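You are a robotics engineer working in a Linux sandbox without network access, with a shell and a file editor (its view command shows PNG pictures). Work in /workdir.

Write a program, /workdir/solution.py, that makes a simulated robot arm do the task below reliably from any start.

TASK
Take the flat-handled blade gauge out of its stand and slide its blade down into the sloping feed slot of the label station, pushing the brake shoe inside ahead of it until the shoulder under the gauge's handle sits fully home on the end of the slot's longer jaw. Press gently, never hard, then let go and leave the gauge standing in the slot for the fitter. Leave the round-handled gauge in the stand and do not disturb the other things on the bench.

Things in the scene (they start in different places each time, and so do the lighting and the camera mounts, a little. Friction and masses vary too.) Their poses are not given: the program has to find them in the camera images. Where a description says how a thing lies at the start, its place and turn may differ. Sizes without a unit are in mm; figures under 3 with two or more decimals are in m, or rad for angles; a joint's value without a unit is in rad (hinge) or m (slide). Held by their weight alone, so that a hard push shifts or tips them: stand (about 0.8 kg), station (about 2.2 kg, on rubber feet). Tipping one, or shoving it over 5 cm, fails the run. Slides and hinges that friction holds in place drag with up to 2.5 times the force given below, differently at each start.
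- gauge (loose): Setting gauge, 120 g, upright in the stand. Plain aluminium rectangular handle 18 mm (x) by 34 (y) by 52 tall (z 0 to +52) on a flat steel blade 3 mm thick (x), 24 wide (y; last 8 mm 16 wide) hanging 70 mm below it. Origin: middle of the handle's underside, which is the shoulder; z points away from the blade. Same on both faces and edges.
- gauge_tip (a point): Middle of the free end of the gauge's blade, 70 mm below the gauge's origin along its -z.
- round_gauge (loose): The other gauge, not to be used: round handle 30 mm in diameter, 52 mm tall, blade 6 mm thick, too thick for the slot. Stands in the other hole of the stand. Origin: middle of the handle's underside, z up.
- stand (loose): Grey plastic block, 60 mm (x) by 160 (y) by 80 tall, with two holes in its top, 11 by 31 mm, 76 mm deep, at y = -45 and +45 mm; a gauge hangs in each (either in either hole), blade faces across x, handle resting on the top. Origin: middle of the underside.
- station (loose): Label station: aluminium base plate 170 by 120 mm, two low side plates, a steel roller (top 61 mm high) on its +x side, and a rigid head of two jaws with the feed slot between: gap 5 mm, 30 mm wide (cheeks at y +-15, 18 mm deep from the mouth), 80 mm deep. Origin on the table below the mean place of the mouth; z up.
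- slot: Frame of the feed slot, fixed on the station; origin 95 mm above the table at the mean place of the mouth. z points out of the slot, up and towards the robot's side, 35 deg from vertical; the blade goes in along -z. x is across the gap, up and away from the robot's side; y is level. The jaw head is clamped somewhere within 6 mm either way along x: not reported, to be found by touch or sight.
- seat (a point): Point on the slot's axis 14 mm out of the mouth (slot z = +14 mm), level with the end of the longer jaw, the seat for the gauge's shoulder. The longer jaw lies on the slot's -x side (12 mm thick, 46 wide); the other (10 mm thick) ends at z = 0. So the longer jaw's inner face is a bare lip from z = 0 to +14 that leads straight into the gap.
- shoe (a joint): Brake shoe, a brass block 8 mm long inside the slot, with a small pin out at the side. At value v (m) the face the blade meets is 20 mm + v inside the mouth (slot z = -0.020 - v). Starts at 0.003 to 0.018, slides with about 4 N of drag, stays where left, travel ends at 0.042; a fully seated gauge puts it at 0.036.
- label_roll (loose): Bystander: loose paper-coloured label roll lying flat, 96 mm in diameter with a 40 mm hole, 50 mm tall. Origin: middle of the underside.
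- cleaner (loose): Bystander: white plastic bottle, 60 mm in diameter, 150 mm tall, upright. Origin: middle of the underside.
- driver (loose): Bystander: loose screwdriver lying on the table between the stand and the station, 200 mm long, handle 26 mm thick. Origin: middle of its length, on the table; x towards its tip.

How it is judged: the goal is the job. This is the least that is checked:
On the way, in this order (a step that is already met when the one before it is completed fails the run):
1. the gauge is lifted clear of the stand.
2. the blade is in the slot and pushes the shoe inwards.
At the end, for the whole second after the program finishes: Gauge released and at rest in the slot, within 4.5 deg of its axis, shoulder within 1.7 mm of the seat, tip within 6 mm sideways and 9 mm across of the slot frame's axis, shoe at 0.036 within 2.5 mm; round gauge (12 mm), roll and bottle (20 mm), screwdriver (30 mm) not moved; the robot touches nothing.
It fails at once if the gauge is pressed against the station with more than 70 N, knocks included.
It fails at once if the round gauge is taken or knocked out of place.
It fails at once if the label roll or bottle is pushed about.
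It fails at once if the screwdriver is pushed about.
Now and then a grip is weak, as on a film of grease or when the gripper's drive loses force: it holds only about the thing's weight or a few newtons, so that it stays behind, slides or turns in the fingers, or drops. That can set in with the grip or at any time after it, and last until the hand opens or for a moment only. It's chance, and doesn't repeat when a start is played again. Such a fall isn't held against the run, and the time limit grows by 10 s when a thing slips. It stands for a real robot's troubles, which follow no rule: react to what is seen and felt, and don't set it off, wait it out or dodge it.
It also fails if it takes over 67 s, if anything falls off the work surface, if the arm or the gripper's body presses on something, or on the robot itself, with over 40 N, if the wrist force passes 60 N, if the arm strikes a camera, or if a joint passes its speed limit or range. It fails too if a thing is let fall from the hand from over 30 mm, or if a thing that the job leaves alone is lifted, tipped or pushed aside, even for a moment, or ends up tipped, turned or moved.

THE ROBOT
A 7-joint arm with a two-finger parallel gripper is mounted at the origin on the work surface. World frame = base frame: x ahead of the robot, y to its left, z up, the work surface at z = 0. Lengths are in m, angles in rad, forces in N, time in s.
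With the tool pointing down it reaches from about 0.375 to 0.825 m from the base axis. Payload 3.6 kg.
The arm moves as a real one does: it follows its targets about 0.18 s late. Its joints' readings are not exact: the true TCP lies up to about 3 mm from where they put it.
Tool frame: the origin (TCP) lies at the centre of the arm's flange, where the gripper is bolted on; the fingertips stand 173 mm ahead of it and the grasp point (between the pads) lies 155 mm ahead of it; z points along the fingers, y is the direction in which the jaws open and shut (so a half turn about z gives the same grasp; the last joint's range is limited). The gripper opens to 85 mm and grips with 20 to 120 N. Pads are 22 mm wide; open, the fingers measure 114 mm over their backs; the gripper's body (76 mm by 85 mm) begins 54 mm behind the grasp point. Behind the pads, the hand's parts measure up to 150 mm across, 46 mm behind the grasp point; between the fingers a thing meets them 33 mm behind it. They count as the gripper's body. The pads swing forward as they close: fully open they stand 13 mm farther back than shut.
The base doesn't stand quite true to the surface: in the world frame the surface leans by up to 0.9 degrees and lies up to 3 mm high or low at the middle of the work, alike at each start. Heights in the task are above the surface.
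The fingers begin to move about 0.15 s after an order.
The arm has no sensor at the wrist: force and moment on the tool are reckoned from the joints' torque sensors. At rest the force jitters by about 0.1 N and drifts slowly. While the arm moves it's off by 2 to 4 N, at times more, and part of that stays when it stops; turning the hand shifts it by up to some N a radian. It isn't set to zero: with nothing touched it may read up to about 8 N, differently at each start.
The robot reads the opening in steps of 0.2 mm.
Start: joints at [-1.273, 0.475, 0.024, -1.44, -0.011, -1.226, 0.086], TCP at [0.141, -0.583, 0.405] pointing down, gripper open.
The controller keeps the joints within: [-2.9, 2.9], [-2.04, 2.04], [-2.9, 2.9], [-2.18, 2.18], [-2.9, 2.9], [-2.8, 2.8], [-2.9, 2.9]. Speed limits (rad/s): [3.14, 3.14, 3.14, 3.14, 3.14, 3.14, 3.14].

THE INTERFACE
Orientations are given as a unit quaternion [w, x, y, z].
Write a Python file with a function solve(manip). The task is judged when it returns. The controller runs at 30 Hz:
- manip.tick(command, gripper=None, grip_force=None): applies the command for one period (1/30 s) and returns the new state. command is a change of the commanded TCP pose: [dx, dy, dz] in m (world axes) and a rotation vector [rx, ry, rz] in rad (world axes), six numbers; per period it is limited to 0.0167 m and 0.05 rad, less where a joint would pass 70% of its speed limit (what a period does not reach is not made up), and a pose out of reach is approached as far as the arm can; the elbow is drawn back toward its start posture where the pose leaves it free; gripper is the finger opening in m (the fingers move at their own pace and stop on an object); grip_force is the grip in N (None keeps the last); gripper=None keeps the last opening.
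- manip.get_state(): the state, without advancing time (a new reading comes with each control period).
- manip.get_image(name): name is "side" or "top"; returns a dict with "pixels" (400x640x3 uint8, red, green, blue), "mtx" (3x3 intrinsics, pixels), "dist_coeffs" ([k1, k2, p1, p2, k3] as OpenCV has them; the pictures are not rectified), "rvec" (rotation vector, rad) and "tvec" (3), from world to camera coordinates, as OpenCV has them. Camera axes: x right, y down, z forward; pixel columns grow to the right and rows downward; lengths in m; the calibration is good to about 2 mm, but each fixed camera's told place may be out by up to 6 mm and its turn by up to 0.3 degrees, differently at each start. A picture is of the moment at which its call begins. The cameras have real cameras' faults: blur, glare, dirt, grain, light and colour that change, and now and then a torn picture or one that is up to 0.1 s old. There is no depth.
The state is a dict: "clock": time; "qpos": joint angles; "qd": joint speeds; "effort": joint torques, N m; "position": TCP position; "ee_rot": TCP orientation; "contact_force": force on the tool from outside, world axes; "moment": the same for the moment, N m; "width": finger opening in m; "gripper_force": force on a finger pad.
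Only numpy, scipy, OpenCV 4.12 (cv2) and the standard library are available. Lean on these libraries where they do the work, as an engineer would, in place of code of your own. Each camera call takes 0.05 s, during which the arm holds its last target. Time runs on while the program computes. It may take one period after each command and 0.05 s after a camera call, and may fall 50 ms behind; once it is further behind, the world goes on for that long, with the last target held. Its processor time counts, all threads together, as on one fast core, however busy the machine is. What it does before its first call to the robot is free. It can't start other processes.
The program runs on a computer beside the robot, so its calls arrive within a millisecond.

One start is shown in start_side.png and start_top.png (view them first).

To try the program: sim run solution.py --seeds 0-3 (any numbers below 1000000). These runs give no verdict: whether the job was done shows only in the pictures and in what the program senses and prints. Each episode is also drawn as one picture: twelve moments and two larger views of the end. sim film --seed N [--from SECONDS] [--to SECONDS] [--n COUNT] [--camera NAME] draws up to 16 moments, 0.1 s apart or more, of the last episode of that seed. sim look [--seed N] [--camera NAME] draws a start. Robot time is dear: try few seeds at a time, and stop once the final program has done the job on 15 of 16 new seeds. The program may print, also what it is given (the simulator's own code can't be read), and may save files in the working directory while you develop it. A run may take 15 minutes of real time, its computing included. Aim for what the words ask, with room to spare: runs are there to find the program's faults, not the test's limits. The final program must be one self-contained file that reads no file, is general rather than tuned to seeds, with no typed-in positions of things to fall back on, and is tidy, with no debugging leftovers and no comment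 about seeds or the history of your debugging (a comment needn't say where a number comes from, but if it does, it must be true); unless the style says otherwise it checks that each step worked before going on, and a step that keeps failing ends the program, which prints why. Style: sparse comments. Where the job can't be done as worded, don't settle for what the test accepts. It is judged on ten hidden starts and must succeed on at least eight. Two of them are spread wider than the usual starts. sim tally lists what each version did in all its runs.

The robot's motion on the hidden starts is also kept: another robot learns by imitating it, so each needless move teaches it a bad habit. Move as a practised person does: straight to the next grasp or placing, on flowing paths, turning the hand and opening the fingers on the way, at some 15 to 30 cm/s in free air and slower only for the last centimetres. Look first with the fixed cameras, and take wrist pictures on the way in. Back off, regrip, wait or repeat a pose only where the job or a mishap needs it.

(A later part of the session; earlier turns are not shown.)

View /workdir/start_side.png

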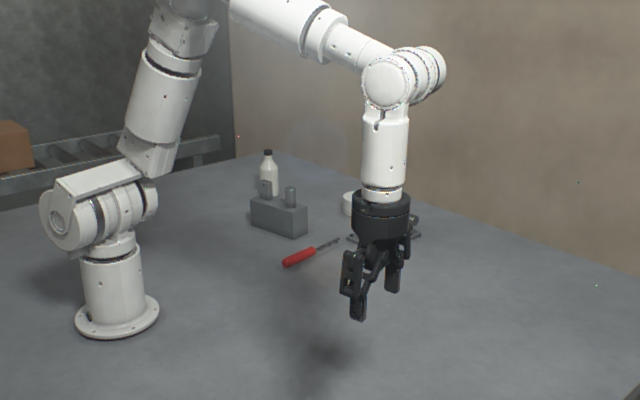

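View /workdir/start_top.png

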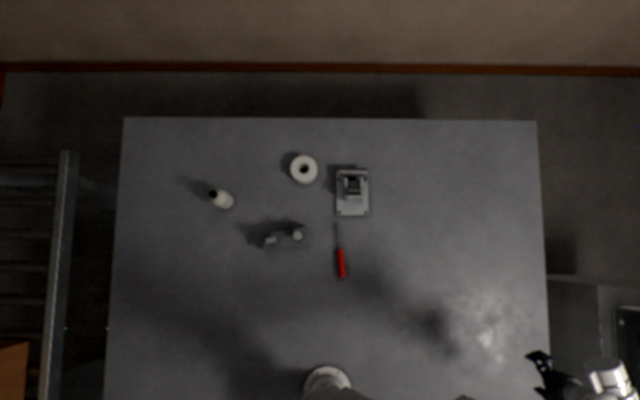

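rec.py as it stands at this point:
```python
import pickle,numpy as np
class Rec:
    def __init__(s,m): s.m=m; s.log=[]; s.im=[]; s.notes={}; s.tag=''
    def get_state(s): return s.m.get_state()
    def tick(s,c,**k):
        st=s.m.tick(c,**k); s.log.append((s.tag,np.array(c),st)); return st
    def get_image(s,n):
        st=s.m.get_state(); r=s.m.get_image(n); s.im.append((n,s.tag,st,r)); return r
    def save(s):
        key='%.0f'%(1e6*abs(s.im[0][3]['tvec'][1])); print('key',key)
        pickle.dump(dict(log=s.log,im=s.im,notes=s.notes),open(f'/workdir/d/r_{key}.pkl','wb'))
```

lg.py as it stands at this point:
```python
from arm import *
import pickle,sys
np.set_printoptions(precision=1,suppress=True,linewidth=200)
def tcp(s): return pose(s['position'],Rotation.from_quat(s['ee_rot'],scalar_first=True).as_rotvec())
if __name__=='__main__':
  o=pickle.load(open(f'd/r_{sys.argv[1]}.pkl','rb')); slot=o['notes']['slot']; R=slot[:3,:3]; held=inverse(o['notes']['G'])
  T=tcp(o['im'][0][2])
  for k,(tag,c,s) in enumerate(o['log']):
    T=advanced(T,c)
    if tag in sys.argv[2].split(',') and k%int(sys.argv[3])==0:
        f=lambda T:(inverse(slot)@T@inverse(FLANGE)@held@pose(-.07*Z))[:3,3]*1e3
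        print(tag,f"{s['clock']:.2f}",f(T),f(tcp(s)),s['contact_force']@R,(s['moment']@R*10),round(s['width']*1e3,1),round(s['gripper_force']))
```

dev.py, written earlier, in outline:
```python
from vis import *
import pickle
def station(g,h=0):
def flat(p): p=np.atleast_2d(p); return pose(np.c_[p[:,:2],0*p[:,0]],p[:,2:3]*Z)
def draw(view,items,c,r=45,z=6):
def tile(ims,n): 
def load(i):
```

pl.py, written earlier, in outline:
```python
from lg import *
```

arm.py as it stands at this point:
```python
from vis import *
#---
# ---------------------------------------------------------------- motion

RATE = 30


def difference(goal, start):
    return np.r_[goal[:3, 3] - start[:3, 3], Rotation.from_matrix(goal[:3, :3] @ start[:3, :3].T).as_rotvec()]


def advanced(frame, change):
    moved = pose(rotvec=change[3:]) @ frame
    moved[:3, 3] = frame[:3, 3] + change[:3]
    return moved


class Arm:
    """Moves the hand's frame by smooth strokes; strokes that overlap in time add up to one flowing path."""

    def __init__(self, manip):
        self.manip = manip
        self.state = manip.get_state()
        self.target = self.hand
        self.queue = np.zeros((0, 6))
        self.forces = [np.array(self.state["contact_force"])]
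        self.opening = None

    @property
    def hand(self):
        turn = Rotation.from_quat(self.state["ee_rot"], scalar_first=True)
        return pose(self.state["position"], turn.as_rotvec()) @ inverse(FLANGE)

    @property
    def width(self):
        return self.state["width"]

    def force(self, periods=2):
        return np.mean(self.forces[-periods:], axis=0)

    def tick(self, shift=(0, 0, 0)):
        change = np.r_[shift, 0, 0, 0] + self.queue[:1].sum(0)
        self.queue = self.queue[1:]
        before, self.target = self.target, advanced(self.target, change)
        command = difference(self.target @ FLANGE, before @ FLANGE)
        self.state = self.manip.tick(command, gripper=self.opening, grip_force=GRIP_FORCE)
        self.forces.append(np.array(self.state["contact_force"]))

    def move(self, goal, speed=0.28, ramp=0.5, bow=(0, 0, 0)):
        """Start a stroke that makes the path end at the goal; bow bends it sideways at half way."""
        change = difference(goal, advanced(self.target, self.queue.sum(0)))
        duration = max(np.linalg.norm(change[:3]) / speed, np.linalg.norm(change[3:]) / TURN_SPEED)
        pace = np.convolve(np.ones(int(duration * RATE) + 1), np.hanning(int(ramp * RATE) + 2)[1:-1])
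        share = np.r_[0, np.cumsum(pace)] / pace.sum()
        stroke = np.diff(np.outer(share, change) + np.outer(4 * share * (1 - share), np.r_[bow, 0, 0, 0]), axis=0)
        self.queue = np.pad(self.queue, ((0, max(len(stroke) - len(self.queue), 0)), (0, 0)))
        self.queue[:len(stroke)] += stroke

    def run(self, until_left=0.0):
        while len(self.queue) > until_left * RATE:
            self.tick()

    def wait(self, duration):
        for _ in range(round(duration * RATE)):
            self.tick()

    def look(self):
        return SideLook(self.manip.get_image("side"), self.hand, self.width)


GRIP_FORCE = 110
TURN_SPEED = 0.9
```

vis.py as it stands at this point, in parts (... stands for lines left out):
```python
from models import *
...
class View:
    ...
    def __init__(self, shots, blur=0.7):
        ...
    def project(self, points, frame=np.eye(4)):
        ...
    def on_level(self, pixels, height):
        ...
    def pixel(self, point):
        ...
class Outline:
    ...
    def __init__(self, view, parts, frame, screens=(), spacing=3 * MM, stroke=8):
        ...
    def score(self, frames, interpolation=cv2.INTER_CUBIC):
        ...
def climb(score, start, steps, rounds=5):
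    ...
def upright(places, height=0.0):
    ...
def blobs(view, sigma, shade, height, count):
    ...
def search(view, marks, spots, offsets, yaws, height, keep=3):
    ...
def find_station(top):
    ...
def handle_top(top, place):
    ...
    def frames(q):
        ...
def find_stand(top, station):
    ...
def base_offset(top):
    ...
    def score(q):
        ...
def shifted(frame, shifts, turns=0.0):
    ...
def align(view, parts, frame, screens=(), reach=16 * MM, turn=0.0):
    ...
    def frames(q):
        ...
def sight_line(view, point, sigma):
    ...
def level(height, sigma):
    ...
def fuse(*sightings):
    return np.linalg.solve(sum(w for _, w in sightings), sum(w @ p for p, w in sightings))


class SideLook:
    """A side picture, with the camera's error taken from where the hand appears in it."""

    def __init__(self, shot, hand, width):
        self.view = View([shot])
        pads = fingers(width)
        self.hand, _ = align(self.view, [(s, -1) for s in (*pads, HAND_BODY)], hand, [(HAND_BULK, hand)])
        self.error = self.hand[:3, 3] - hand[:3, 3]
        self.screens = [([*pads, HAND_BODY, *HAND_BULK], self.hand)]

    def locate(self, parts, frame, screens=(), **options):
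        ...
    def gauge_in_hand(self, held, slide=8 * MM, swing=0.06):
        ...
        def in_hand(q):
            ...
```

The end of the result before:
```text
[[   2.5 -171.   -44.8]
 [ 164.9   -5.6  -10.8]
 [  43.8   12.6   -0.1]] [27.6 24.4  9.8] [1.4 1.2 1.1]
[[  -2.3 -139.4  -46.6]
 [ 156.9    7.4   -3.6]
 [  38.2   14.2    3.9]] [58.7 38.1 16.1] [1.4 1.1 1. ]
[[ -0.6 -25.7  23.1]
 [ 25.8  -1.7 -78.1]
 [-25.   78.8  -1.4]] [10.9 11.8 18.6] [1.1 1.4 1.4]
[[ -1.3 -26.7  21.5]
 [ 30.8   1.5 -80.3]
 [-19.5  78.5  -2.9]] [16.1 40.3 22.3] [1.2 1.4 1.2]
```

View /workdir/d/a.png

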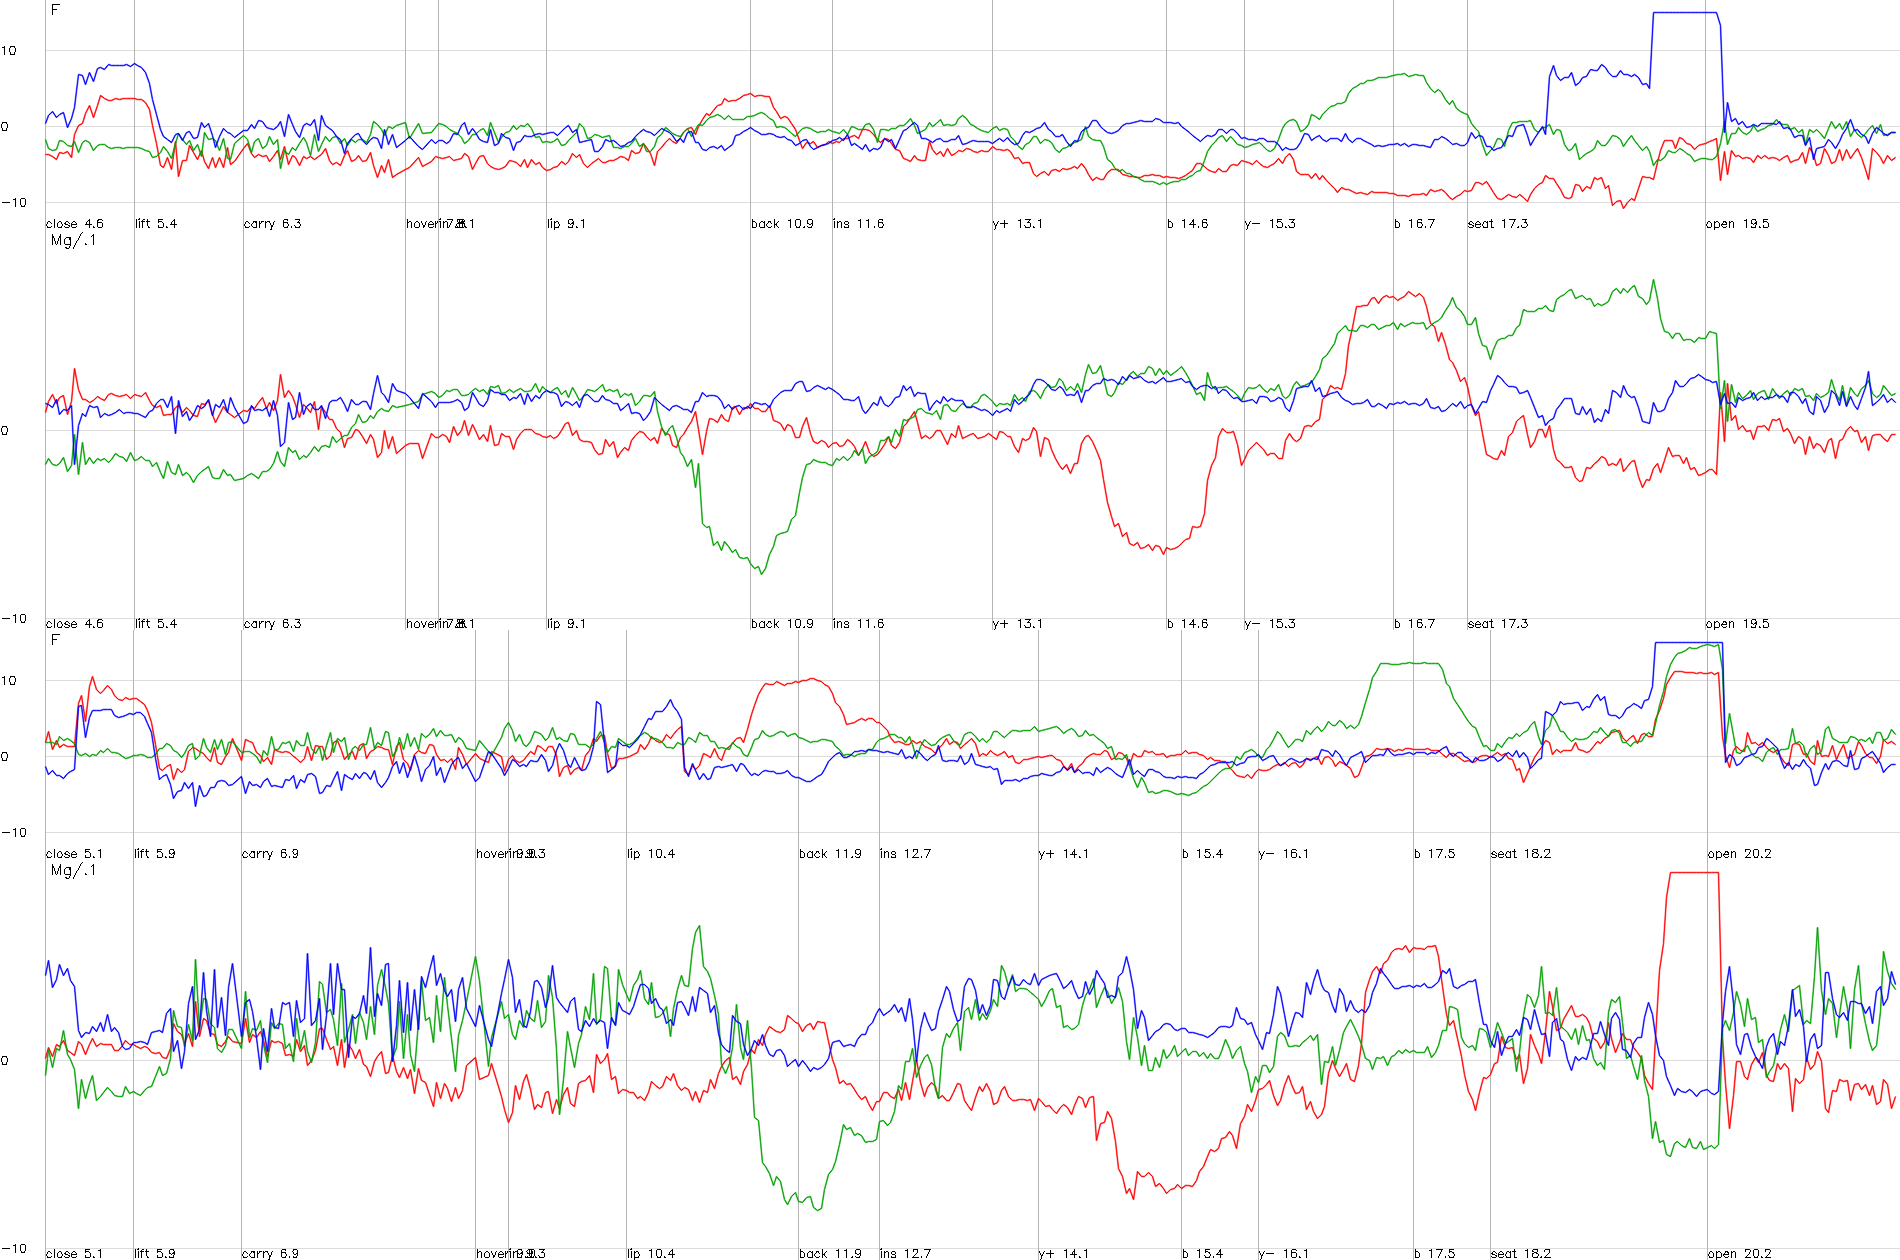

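```bash
cd /workdir; cat > arm.py <<'E'
from vis import *
#---
# ---------------------------------------------------------------- motion

RATE = 30
LAG = 0.18
TURN_SPEED = 0.9
GRIP_FORCE = 110
STEER_GAIN = 3.5


def difference(goal, start):
    return np.r_[goal[:3, 3] - start[:3, 3], Rotation.from_matrix(goal[:3, :3] @ start[:3, :3].T).as_rotvec()]


def advanced(frame, change):
    moved = pose(rotvec=change[3:]) @ frame
    moved[:3, 3] = frame[:3, 3] + change[:3]
    return moved


class Arm:
    """Moves the hand's frame by smooth strokes; strokes that overlap in time add up to one flowing path."""

    def __init__(self, manip):
        self.manip = manip
        self.state = manip.get_state()
        self.target = self.hand
        self.queue = np.zeros((0, 6))
        self.targets = [(self.state["clock"], self.target)]
        self.forces = [np.array(self.state["contact_force"])]
        self.opening = None
        self.steer()

    @property
    def hand(self):
        turn = Rotation.from_quat(self.state["ee_rot"], scalar_first=True)
        return pose(self.state["position"], turn.as_rotvec()) @ inverse(FLANGE)

    @property
    def width(self):
        return self.state["width"]

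    def force(self, periods=2):
        return np.mean(self.forces[-periods:], axis=0)

    def steer(self, *axes, point=(0, 0, 0)):
        """Trim away the error that joint friction leaves at a point of the hand, along the given world axes."""
        self.steered = sum((np.outer(axis, axis) for axis in axes), np.zeros((3, 3)))
        self.point = np.r_[point, 1]

    def lagging_target(self):
        due = self.state["clock"] - LAG
        return min(self.targets[-12:], key=lambda entry: abs(entry[0] - due))[1]

    def tick(self, shift=(0, 0, 0)):
        change = np.r_[shift, 0, 0, 0] + self.queue[:1].sum(0)
        self.queue = self.queue[1:]
        error = self.steered @ ((self.lagging_target() - self.hand) @ self.point)[:3]
        before, self.target = self.target, advanced(self.target, change)
        command = difference(self.target @ FLANGE, before @ FLANGE)
        command[:3] += np.clip(error, -4 * MM, 4 * MM) * STEER_GAIN / RATE
        self.state = self.manip.tick(command, gripper=self.opening, grip_force=GRIP_FORCE)
        self.targets.append((self.state["clock"], self.target))
        self.forces.append(np.array(self.state["contact_force"]))

    def move(self, goal, speed=0.28, ramp=0.5, bow=(0, 0, 0)):
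        """Start a stroke that makes the path end at the goal; bow bends it aside at half way."""
        change = difference(goal, advanced(self.target, self.queue.sum(0)))
        duration = max(np.linalg.norm(change[:3]) / speed, np.linalg.norm(change[3:]) / TURN_SPEED)
        pace = np.convolve(np.ones(int(duration * RATE) + 1), np.hanning(int(ramp * RATE) + 2)[1:-1])
        share = np.r_[0, np.cumsum(pace)] / pace.sum()
        stroke = np.diff(np.outer(share, change) + np.outer(4 * share * (1 - share), np.r_[bow, 0, 0, 0]), axis=0)
        self.queue = np.pad(self.queue, ((0, max(len(stroke) - len(self.queue), 0)), (0, 0)))
        self.queue[:len(stroke)] += stroke

    def run(self, until_left=0.0, unless=lambda: False):
        """Follow the strokes until so many seconds of them are left; False if cut short."""
        while len(self.queue) > until_left * RATE:
            self.tick()
            if unless():
                self.queue = self.queue[:0]
                return False
        return True

    def wait(self, duration, until=lambda: False):
        for _ in range(round(duration * RATE)):
            if until():
                break
            self.tick()

    def halt(self):
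        """Take back the part of the command that the lagging arm has yet to carry out."""
        self.queue = self.queue[:0]
        self.tick(self.lagging_target()[:3, 3] - self.target[:3, 3])

    def look(self, held=None):
        self.state = self.manip.get_state()
        return SideLook(self.manip.get_image("side"), self.hand, self.width, held)

E
python - <<'E'
s=open('vis.py').read()
s=s.replace("def __init__(self, shot, hand, width):","def __init__(self, shot, hand, width, held=None):")
s=s.replace("""        self.hand, _ = align(self.view, [(s, -1) for s in (*pads, HAND_BODY)], hand, [(HAND_BULK, hand)])
""","""        screens = [(HAND_BULK, hand)] + ([] if held is None else [(GAUGE, hand @ held)])
        self.hand, _ = align(self.view, [(s, -1) for s in (*pads, HAND_BODY)], hand, screens)
""")
open('vis.py','w').write(s)
E
cat > probe.py <<'E'
import sys; sys.path.insert(0,'/workdir')
from arm import *
from rec import Rec
np.set_printoptions(precision=1,suppress=True)
def grip(pitch): return pose([0,0,.032],pitch*Y)@pose(rotvec=np.pi*X)
def strain(h):
    d=np.linalg.norm((h@np.r_[0,0,-.2981,1])[:3]-.2478*Z); return max(.45-d,d-.85,0)
def solve(m):
    m=Rec(m)
    try: go(m)
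    finally: m.save()
def go(m):
    arm=Arm(m)
    top=View([m.get_image('top') for _ in range(3)],.5)
    st,_=find_station(top); sd,_,_=find_stand(top,st); e=base_offset(top)
    st=shifted(st,-e); sd=shifted(sd,-e); flip=pose(rotvec=np.pi*Z*(sd[0,0]<0))
    b=min(np.radians(np.arange(0,41)),key=lambda b:max(strain(T@grip(b)) for T in (shifted(sd@flip,.11*Z),sd@flip,st@SLOT@pose(.014*Z),st@SLOT@pose(.115*Z)))+.01*abs(b-.35)); print('pitch',np.degrees(b))
    G=grip(b); arm.opening=.058
    arm.move(shifted(sd@flip@G,.065*Z),bow=[.05,-.03,.02],ramp=.7); arm.run(.15)
    f=[]; m.tag='pre'
    for k in range(3):
        L=arm.look(); f.append(L.locate(STAND,sd,[(STATION,st)],turn=.03)[0]); arm.wait(.067)
    p=fuse(sight_line(top,sd[:3,3],.0025),sight_line(L.view,np.median([x[:3,3] for x in f],0),.001),level(.08,.004))
    g=f[-1]@flip; g[:3,3]=p; print('gauge',p*1e3,(p-sd[:3,3])*1e3)
    m.tag='down'; arm.steer(X,Y); arm.move(g@G,.12,.4); arm.run(); arm.opening=0.; m.tag='close'; arm.wait(.2); arm.steer(); arm.wait(1,lambda:arm.state['gripper_force']>60)
    held=inverse(G); m.notes.update(pick=arm.hand,g=g,G=G); print('pickerr',(arm.hand@held-g)[:3,3]*1e3,arm.width)
    m.tag='lift'; arm.move(shifted(g@G,.165*Z),.22,.4); arm.run(.4)
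    slot=st@SLOT
    m.tag='carry'; arm.move(slot@pose([.011,0,.115])@G,ramp=.6,bow=.02*Z); arm.wait(.2); arm.look(held)
    arm.run(.1); f=[]; m.tag='hover'
    for k in range(3):
        L=arm.look(held); f.append(L.locate(STATION,st,[(JAWS,st),([BLOCK,ROUND_HANDLE],sd)],turn=.03)[0]); arm.wait(.067)
    p=fuse(sight_line(top,st[:3,3],.0025),sight_line(L.view,np.median([x[:3,3] for x in f],0),.001),level(p[2]-.08,.004))
    print('station',p*1e3,(p-st[:3,3])*1e3); st[:3,3]=p; slot=st@SLOT; R=slot[:3,:3]; m.notes.update(slot=slot)
    tip=lambda:(inverse(slot)@arm.hand@held@pose(-.07*Z))[:3,3]*1e3
    pt=(held@pose(-.07*Z))[:3,3]
    arm.steer(R[:,1],point=pt)
    m.tag='in'; arm.move(slot@pose([.012,0,.079])@G,.07,.4); arm.run(.1); f0=arm.force(10)
    def touch(tag,d,v,lim,F=4.5,wait=0):
        m.tag=tag; d=R@d; hit=False
        for i in range(int(lim/v*30)):
            arm.tick(d*v/30)
            if -(arm.force()-f0)@d>F: hit=True; break
        t0=tip(); m.notes[tag]=arm.hand
        if hit: arm.halt()
        arm.wait(wait); print(tag,hit,t0,tip(),(arm.force()-f0)@R); return t0
    touch('lip',-X,.015,.028)
    touch('ins',-Z,.02,.023,9,.2); arm.steer()
    a=touch('y+',Y,.012,.015); c=touch('y-',-Y,.012,.022); m.tag='b'
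    arm.move(shifted(arm.target,R@Y*.006),.03,.2); arm.run()
    touch('push',-Z,.035,(tip()[2]+42)*1e-3,20); touch('seat',-Z,.012,.025,16,.3)
    m.tag='open'; arm.opening=.058; arm.wait(.4); arm.move(shifted(arm.target,-.07*arm.target[:3,2]),.15); arm.run(); arm.wait(.2); arm.look(); arm.look()
E
sim run probe.py --seeds 2-9 | grep -v drawn
```

```text
seed 2: ran (19.02 s, 0.12 s of it while the program computed)
  peaks (forces smoothed over 0.04 s; joint_speed as a share of its limit): {'wrist_N': 24.46, 'joint_speed': 0.24}
  printed:
    pitch 20.0
    gauge [ 533.8 -226.    81.7] [-3.3  3.8  1.7]
    pickerr [-4.6 -4.7  0.6] 0.033108
    station [643.3 174.1   2. ] [-3.2  2.1  2. ]
    lip False [-12.8   0.    9.7] [-12.8   0.    9.7] [ 1.8 -0.4 -0.8]
    ins False [-13.3  -0.7 -10.8] [-13.2  -0.8 -13.8] [ 9.2 -3.5  2.7]
    y+ True [-13.2  -0.7 -14.3] [-13.2  -0.7 -14.4] [ 8.4 -5.4  2.4]
    y- True [-13.5  -7.1 -14.8] [-13.6  -7.2 -14.7] [13.1  4.9 -0.6]
    push False [-13.6  -7.2 -34.1] [-13.6  -7.2 -34.1] [11.7 -0.3  6.4]
    seat True [-13.3  -7.2 -52.3] [-13.4  -7.2 -52.3] [11.5 -1.1 22.9]
    key 606159
seed 3: ran (19.54 s, 0.14 s of it while the program computed)
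  peaks (forces smoothed over 0.04 s; joint_speed as a share of its limit): {'wrist_N': 27.3, 'joint_speed': 0.28}
  printed:
    pitch 20.0
    gauge [580.7 180.6  83.6] [-3.3  2.6  3.6]
    pickerr [-1.5 -0.6  0.2] 0.03293
    station [ 589.4 -280.9   -1.3] [-3.   1.5 -1.3]
    lip True [ 1.1 -2.5  7.9] [ 1.1 -1.3  7.6] [ 5.7 -2.4 -0.4]
    ins False [ 1.  -2.  -8.4] [  1.1  -0.3 -11.7] [ 4.8 -0.1  0.9]
    y+ True [  0.6   3.5 -14.5] [  0.6   3.5 -14.6] [10.5 -5.1  2. ]
    y- True [  0.7  -2.8 -14.5] [  0.7  -2.8 -14.5] [9.7 5.6 1.8]
    push False [  0.5  -0.5 -31.6] [  0.5  -0.5 -31.6] [13.5  1.4 11.7]
    seat True [  0.5  -0.8 -47.6] [  0.4  -0.8 -47.6] [13.6  4.1 25.8]
    key 583008
seed 4: ran (20.01 s, 0.11 s of it while the program computed)
  peaks (forces smoothed over 0.04 s; joint_speed as a share of its limit): {'wrist_N': 30.02, 'joint_speed': 0.36}
  printed:
    pitch 19.0
    gauge [ 660.3 -264.2   83.1] [0.3 0.7 3.1]
    pickerr [-2.8 -1.5  0.2] 0.033108
    station [590.7 138.5   8.7] [-4.7  3.1  8.7]
    lip False [-12.2   0.1   9.5] [-12.2   0.1   9.5] [ 2.7 -1.4  1.8]
    ins False [-12.9   0.4 -10.5] [-12.8   0.6 -13.4] [10.7  0.5  0.8]
    y+ True [-12.9   3.3 -14.7] [-13.    3.3 -14.7] [11.6 -5.1  1.1]
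    y- True [-13.    1.3 -15.4] [-13.    1.  -15.4] [12.7  4.5 -0.2]
    push False [-12.4   2.7 -34. ] [-12.4   2.7 -34. ] [12.9 -0.9  3.4]
    seat True [-11.9   2.7 -59.3] [-11.8   2.7 -59.3] [13.2 -3.9 25.3]
    key 604496
seed 5: ran (21.73 s, 0.13 s of it while the program computed)
  peaks (forces smoothed over 0.04 s; joint_speed as a share of its limit): {'wrist_N': 31.78, 'joint_speed': 0.3}
  printed:
    pitch 20.0
    gauge [672.9 232.   82.4] [-4.3  3.1  2.4]
    pickerr [-0.9 -0.1  0.5] 0.03293
    station [ 577.4 -231.7    1.7] [-3.1  3.   1.7]
    lip True [-8.7  0.1  9. ] [-8.8  0.2  9. ] [ 6.1 -1.4  0. ]
    ins False [-8.6 -1.  -8.1] [ -8.6  -1.3 -10.9] [ 7.7 -0.3  0.6]
    y+ False [ -8.8   3.9 -12.9] [ -8.8   3.9 -12.9] [ 9.  -3.8  0.8]
    y- True [ -8.7  -2.4 -13.1] [ -8.7  -2.4 -13.1] [9.3 5.4 2.6]
    push False [ -8.7  -0.3 -33.6] [ -8.7  -0.3 -33.6] [12.8  1.9  9.6]
    seat True [ -8.7  -0.4 -51.2] [ -8.6  -0.4 -51.3] [13.2  4.4 30.2]
    key 592040
seed 6: ran (20.03 s, 0.13 s of it while the program computed)
  peaks (forces smoothed over 0.04 s; joint_speed as a share of its limit): {'wrist_N': 26.08, 'joint_speed': 0.32}
  printed:
    pitch 20.0
    gauge [ 563.6 -286.2   81.7] [-0.8  1.6  1.7]
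    pickerr [-4.9 -3.1  0.3] 0.033108
    station [467.6 279.8   6.5] [-0.5  0.   6.5]
    lip True [-8.8 -2.   8.5] [-8.7 -2.2  8.5] [ 5.3 -0.3 -0.2]
    ins False [ -8.9   0.4 -10.7] [ -8.9   0.  -13.6] [ 9.8 -0.9  1.3]
    y+ True [ -8.8   1.4 -14.6] [ -8.8   1.5 -14.6] [10.1 -5.9  2.5]
    y- True [-10.6  -6.7 -14. ] [-10.7  -6.8 -13.9] [ 9.9  5.  -1.9]
    push False [-10.9  -7.  -34.7] [-10.9  -7.  -34.7] [11.6 -1.9  5.9]
    seat True [-10.6  -6.9 -54.8] [-10.5  -6.9 -54.8] [12.6 -3.4 17. ]
    key 605328
seed 7: ran (20.12 s, 0.15 s of it while the program computed)
  peaks (forces smoothed over 0.04 s; joint_speed as a share of its limit): {'wrist_N': 33.95, 'joint_speed': 0.23}
  printed:
    pitch 20.0
    gauge [534.  169.3  80.3] [-2.2  1.7  0.3]
    pickerr [-2.1 -0.9  0. ] 0.03293
    station [ 467.7 -232.8   -3.2] [-4.7  2.6 -3.2]
    lip True [ 1.  -1.1  8.1] [ 0.9 -0.8  7.9] [ 6.6  1.3 -0.2]
    ins False [ 0.7  0.1 -9.5] [  0.8   0.  -12.4] [11.1  0.4  0.8]
    y+ True [  0.3   0.8 -13.2] [  0.    1.1 -13.1] [10.9 -5.5  2.7]
    y- True [ -0.3  -4.6 -13.5] [ -0.3  -4.7 -13.5] [ 8.5  5.1 -0.1]
    push False [ -0.5  -1.7 -34.4] [ -0.5  -1.7 -34.4] [12.2  1.8  7. ]
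    seat True [ -0.5  -1.8 -49.1] [ -0.5  -1.9 -49.2] [16.   3.8 29.5]
    key 598567
seed 8: ran (15.2 s, 0.13 s of it while the program computed)
  peaks (forces smoothed over 0.04 s; joint_speed as a share of its limit): {'wrist_N': 35.12, 'joint_speed': 0.26}
  printed:
    pitch 20.0
    gauge [ 586.2 -118.4   82.8] [-3.6  3.9  2.8]
    pickerr [-3.2 -5.6  0.5] 0.033108
    station [452.7 363.2  -5.1] [-4.1  2.4 -5.1]
    lip True [ 8.3  2.4 12.4] [ 7.9  2.5 12.4] [ 4.9 -1.7 24.9]
    ins True [ 7.4  2.5 12.4] [ 6.8  2.1 12.4] [ 2.4  2.9 24. ]
    y+ True [ 4.7  1.7 12.2] [ 4.5  1.9 12.2] [ 4.2 -5.3 32.6]
    y- True [ 4.6  0.5 12.4] [ 4.6  0.2 12.4] [-0.6  5.  23.7]
    push True [ 4.   0.  12.3] [ 4.   0.1 12.2] [ 2.6 -5.4 32.5]
    seat True [ 3.9  0.1 12.2] [ 4.   0.2 12.2] [ 2.4 -6.7 33.8]
    key 599215
seed 9: ran (21.11 s, 0.14 s of it while the program computed)
  peaks (forces smoothed over 0.04 s; joint_speed as a share of its limit): {'wrist_N': 26.48, 'joint_speed': 0.36}
  printed:
    pitch 20.0
    gauge [ 551.9 -257.4   81.7] [ 8.7 -7.7  1.7]
    pickerr [-0.3 -0.3  0.4] 0.0
    station [ 496.7 -239.4    2.5] [-0.4  1.1  2.5]
    lip False [-12.3  -0.9  10.4] [-12.3  -0.9  10.4] [ 1.4  0.2 -0.6]
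    ins False [-17.6   1.   -9.9] [-17.3   0.1 -12.8] [ 0.7 -0.6 -0.8]
    y+ False [-16.   11.5 -13.2] [-16.   11.5 -13.2] [-0.  -0.8  0.5]
    y- False [-16.1  -6.4 -13.2] [-16.1  -6.4 -13.2] [ 1.4 -0.7 -1.3]
    push False [-16.5  -2.2 -33.8] [-16.5  -2.2 -33.8] [ 2.   1.6 -0.3]
    seat False [-16.2  -2.5 -62.3] [-16.3  -2.8 -62.6] [ 6.5  8.3 25.9]
    key 610317
8 run
```

```bash
cd /workdir; cat > t10.py <<'E'
from lg import *
from dev import draw,tile
for key in ('606159','599215'):
  o=pickle.load(open(f'd/r_{key}.pkl','rb')); goal=o['notes']['g']@o['notes']['G']; T=tcp(o['im'][0][2])
  for k,(tag,c,s) in enumerate(o['log']):
    T=advanced(T,c)
    if tag in('pre','down','close') and k%3==0: print(tag,f"{s['clock']:.2f}",difference(T@inverse(FLANGE),goal)*1e3,difference(tcp(s)@inverse(FLANGE),goal)*1e3,s['contact_force'],round(s['width']*1e3,1))
ims=[]
for key in ('610317','599215'):
  o=pickle.load(open(f'd/r_{key}.pkl','rb')); top=View([x[3] for x in o['im'][:3]],.5); st,s=find_station(top); sd,s2,m=find_stand(top,st); print(st[:3,3]*1e3,s,sd[:3,3]*1e3,s2,m)
  ims.append(draw(top,[(Outline(top,STATION_MARKS,st),st),(Outline(top,STAND_MARKS,sd),sd)],[.55,0,0],r=157,z=2))
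  for k in (8,-1):
    v=View([o['im'][k][3]]); ims.append(draw(v,[],(o['notes']['slot'])[:3,3]+.03*Z,r=52,z=6))
cv2.imwrite('d/a.png',tile(ims,3))
E
python t10.py
```

View /workdir/d/a.png

```text
pre 2.86 [ 3.3 -3.9 63.3 -0.  -0.   5.8] [ 3.  -6.2 66.6 -8.4 -3.6  4. ] [-0.9 -0.  -4. ] 58.0
pre 3.06 [ 3.3 -3.8 63.3 -0.   0.   6. ] [ 3.2 -5.1 64.4 -5.6  0.9  6.9] [-0.4 -0.6 -3.3] 58.0
down 3.16 [ 3.4 -3.5 63.1 -0.   0.   6. ] [ 2.5 -6.1 64.1 -6.4  2.2  4.9] [ 0.9  0.2 -2.1] 58.0
down 3.26 [ 3.6 -2.4 60.4 -0.   0.   5.7] [ 1.9 -6.9 63.8 -5.7  2.8  2.8] [ 0.8 -0.6 -1.7] 58.0
down 3.36 [ 3.8 -0.8 52.8 -0.   0.   5. ] [ 1.3 -7.9 62.6 -4.9  3.2 -0.5] [ 1.5  0.8 -1.1] 58.0
down 3.46 [ 3.7  1.3 41.5 -0.   0.   3.9] [ 3.6 -6.6 58.6 -5.9 -1.3 -0.2] [ 1.4 -0.1 -1.4] 58.0
down 3.56 [ 2.7  2.7 29.7 -0.   0.   2.8] [ 4.4 -2.6 49.7 -4.3 -1.2  3.4] [ 0.6  1.7 -1.4] 58.0
down 3.66 [ 1.4  2.9 17.8  0.   0.   1.7] [ 4.6  1.7 38.5 -1.7 -0.7  7.2] [-0.9  0.3 -3.5] 58.0
down 3.76 [-0.1  2.1  7.4  0.   0.   0.7] [ 3.9  4.4 26.9 -2.4  0.6  8.9] [-1.8 -0.1 -0.7] 58.0
down 3.86 [-1.3  1.1  1.5  0.   0.   0.1] [ 3.1  6.2 15.8 -2.8  1.5 11. ] [ 0.3  0.  -1.7] 58.0
down 3.96 [-2.  -0.2  0.   0.   0.   0. ] [ 1.1  4.5  7.5 -3.   2.1  8.5] [-1.  -0.  -2.5] 58.0
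close 4.06 [-2.1 -1.4  0.   0.   0.   0. ] [-0.8  1.3  3.1 -3.4  2.2  4.1] [ 1.7 -0.3 -2.3] 58.0
close 4.16 [-1.7 -1.5  0.   0.   0.   0. ] [-2.4 -2.2  1.4 -3.7  1.9 -0.5] [-0.5 -0.9 -2. ] 56.6
close 4.26 [-1.4 -1.2  0.   0.   0.   0. ] [-4.5 -5.5  0.6 -4.6  3.9 -5. ] [ 0.4  4.4 -2.9] 42.4
pre 3.27 [  3.6  -4.   62.3  -0.   -0.  -24.2] [  2.4  -5.5  65.2  -6.3  -3.8 -25.4] [ 3.5 -0.7  0.5] 58.0
pre 3.47 [  3.6  -3.9  62.2   0.   -0.  -24. ] [  2.9  -7.1  63.3  -7.5   0.6 -25.8] [2.9 0.6 0.5] 58.0
down 3.57 [  3.8  -3.   62.    0.   -0.  -23.9] [  2.8  -8.3  63.   -6.2   0.8 -28.2] [ 4.  -0.8  0.4] 58.0
down 3.67 [  3.9  -1.5  59.4   0.   -0.  -22.9] [  2.5  -9.5  62.8  -6.1   1.4 -30.8] [ 4.2 -0.7  0.1] 58.0
down 3.77 [  3.9   0.3  51.9   0.   -0.  -20. ] [  3.   -6.2  61.5  -4.9   2.3 -26.9] [3.5 0.8 1.1] 58.0
down 3.87 [  3.2   1.5  40.8   0.   -0.  -15.8] [  5.2  -3.2  57.7  -4.8  -2.5 -22.7] [ 4.3 -0.3  1.7] 58.0
down 3.97 [  1.8   1.8  29.2   0.   -0.  -11.3] [  5.   -0.5  49.   -4.5  -2.1 -17.3] [ 3.9 -0.1  1.4] 58.0
down 4.07 [ 0.4  1.5 17.5  0.  -0.  -6.8] [  3.8   1.8  38.   -4.2  -0.5 -10.8] [ 2.1 -0.3  0.5] 58.0
down 4.17 [-0.7  0.7  7.3  0.  -0.  -2.8] [ 2.5  3.5 26.5 -4.1  0.4 -3.9] [3.3 0.3 0.5] 58.0
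down 4.27 [-1.4 -0.3  1.5  0.  -0.  -0.6] [ 1.5  5.  15.6 -2.7  0.7  3.2] [4.9 1.  0.6] 58.0
down 4.37 [-1.7 -1.6  0.   0.  -0.  -0. ] [ 0.5  4.2  7.3 -1.4  0.8  6. ] [2.4 0.  1. ] 58.0
close 4.47 [-1.7 -2.7  0.   0.  -0.  -0. ] [-0.6  0.6  3.  -2.7  1.   3.8] [ 4.  -0.3  0.5] 58.0
close 4.57 [-1.4 -2.5  0.   0.  -0.  -0. ] [-1.4 -2.6  1.4 -3.4  0.8  0.9] [2.2 0.7 1.2] 56.6
close 4.67 [-1.2 -2.2  0.   0.  -0.  -0. ] [-2.4 -5.3  0.5 -3.4  2.  -3.2] [4.  1.4 1.1] 42.4
[ 501.7 -236.7    0. ] 1.2741053975254124 [ 547.6 -245.9   80. ] 1.0061012574693986 1.1858864027538727
[453.5 359.5   0. ] 1.9695053071221784 [ 586.6 -123.6   80. ] 2.228618328910629 1.8518518518518525
```

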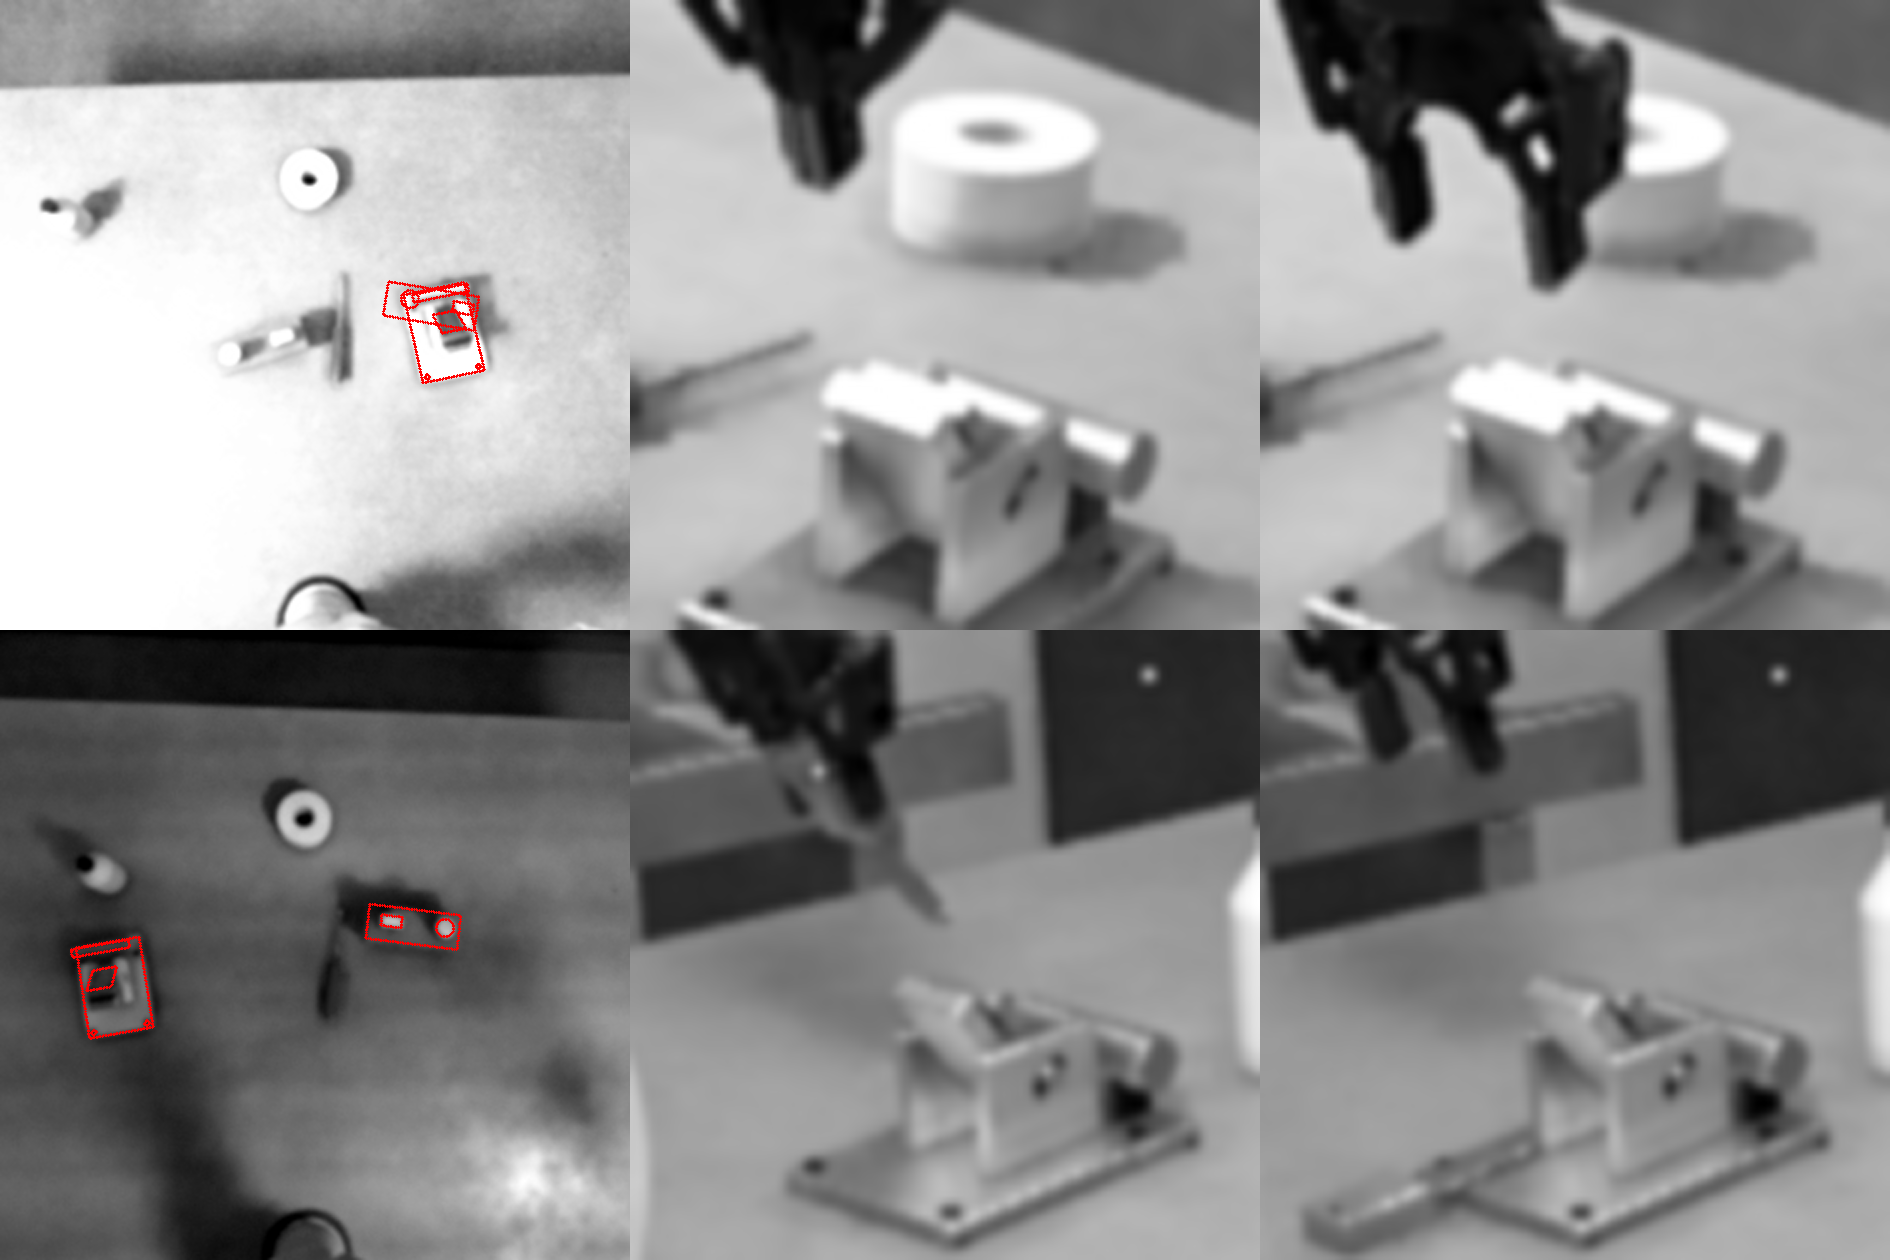

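```bash
cd /workdir; cat > t11.py <<'E'
from pl import *
ims=[]
for key in sys.argv[1:]:
  o=pickle.load(open(f'd/r_{key}.pkl','rb')); T=tcp(o['im'][0][2]); C=[];M=[]
  L=o['log']; t=np.array([l[2]['clock'] for l in L]); tags=[l[0] for l in L]
  for tag,c,s in L:
    T=advanced(T,c); C.append((T@inverse(FLANGE))[:3,3]); M.append((tcp(s)@inverse(FLANGE))[:3,3])
  C=np.array(C);M=np.array(M)
  best=min((np.abs(np.array([np.interp(t-lag,t,c) for c in C.T]).T-M).mean(),lag) for lag in np.arange(.1,.3,.005)); print(best)
  E=M-np.array([np.interp(t-best[1],t,c) for c in C.T]).T
  k=(t>2)&(t<13); tg=[x for x,y in zip(tags,k) if y]
  ims+=[plot(t[k],E[k]*1e3,tg,'err',lim=(-8,8)),plot(t[k],np.array([l[2]['qd'] for l in L])[k][:,[0,2,4]],tg,'qd 1 3 5',lim=(-.1,.1),H=180)]
cv2.imwrite('d/a.png',np.vstack(ims))
E
python t11.py 603697 599527 606159 599215
```

View /workdir/d/a.png

```text
(np.float64(0.001083363897788745), np.float64(0.18000000000000008))
(np.float64(0.001327777977134023), np.float64(0.18000000000000008))
(np.float64(0.0015932467996772864), np.float64(0.17000000000000007))
(np.float64(0.0016438401673566547), np.float64(0.17500000000000007))
```

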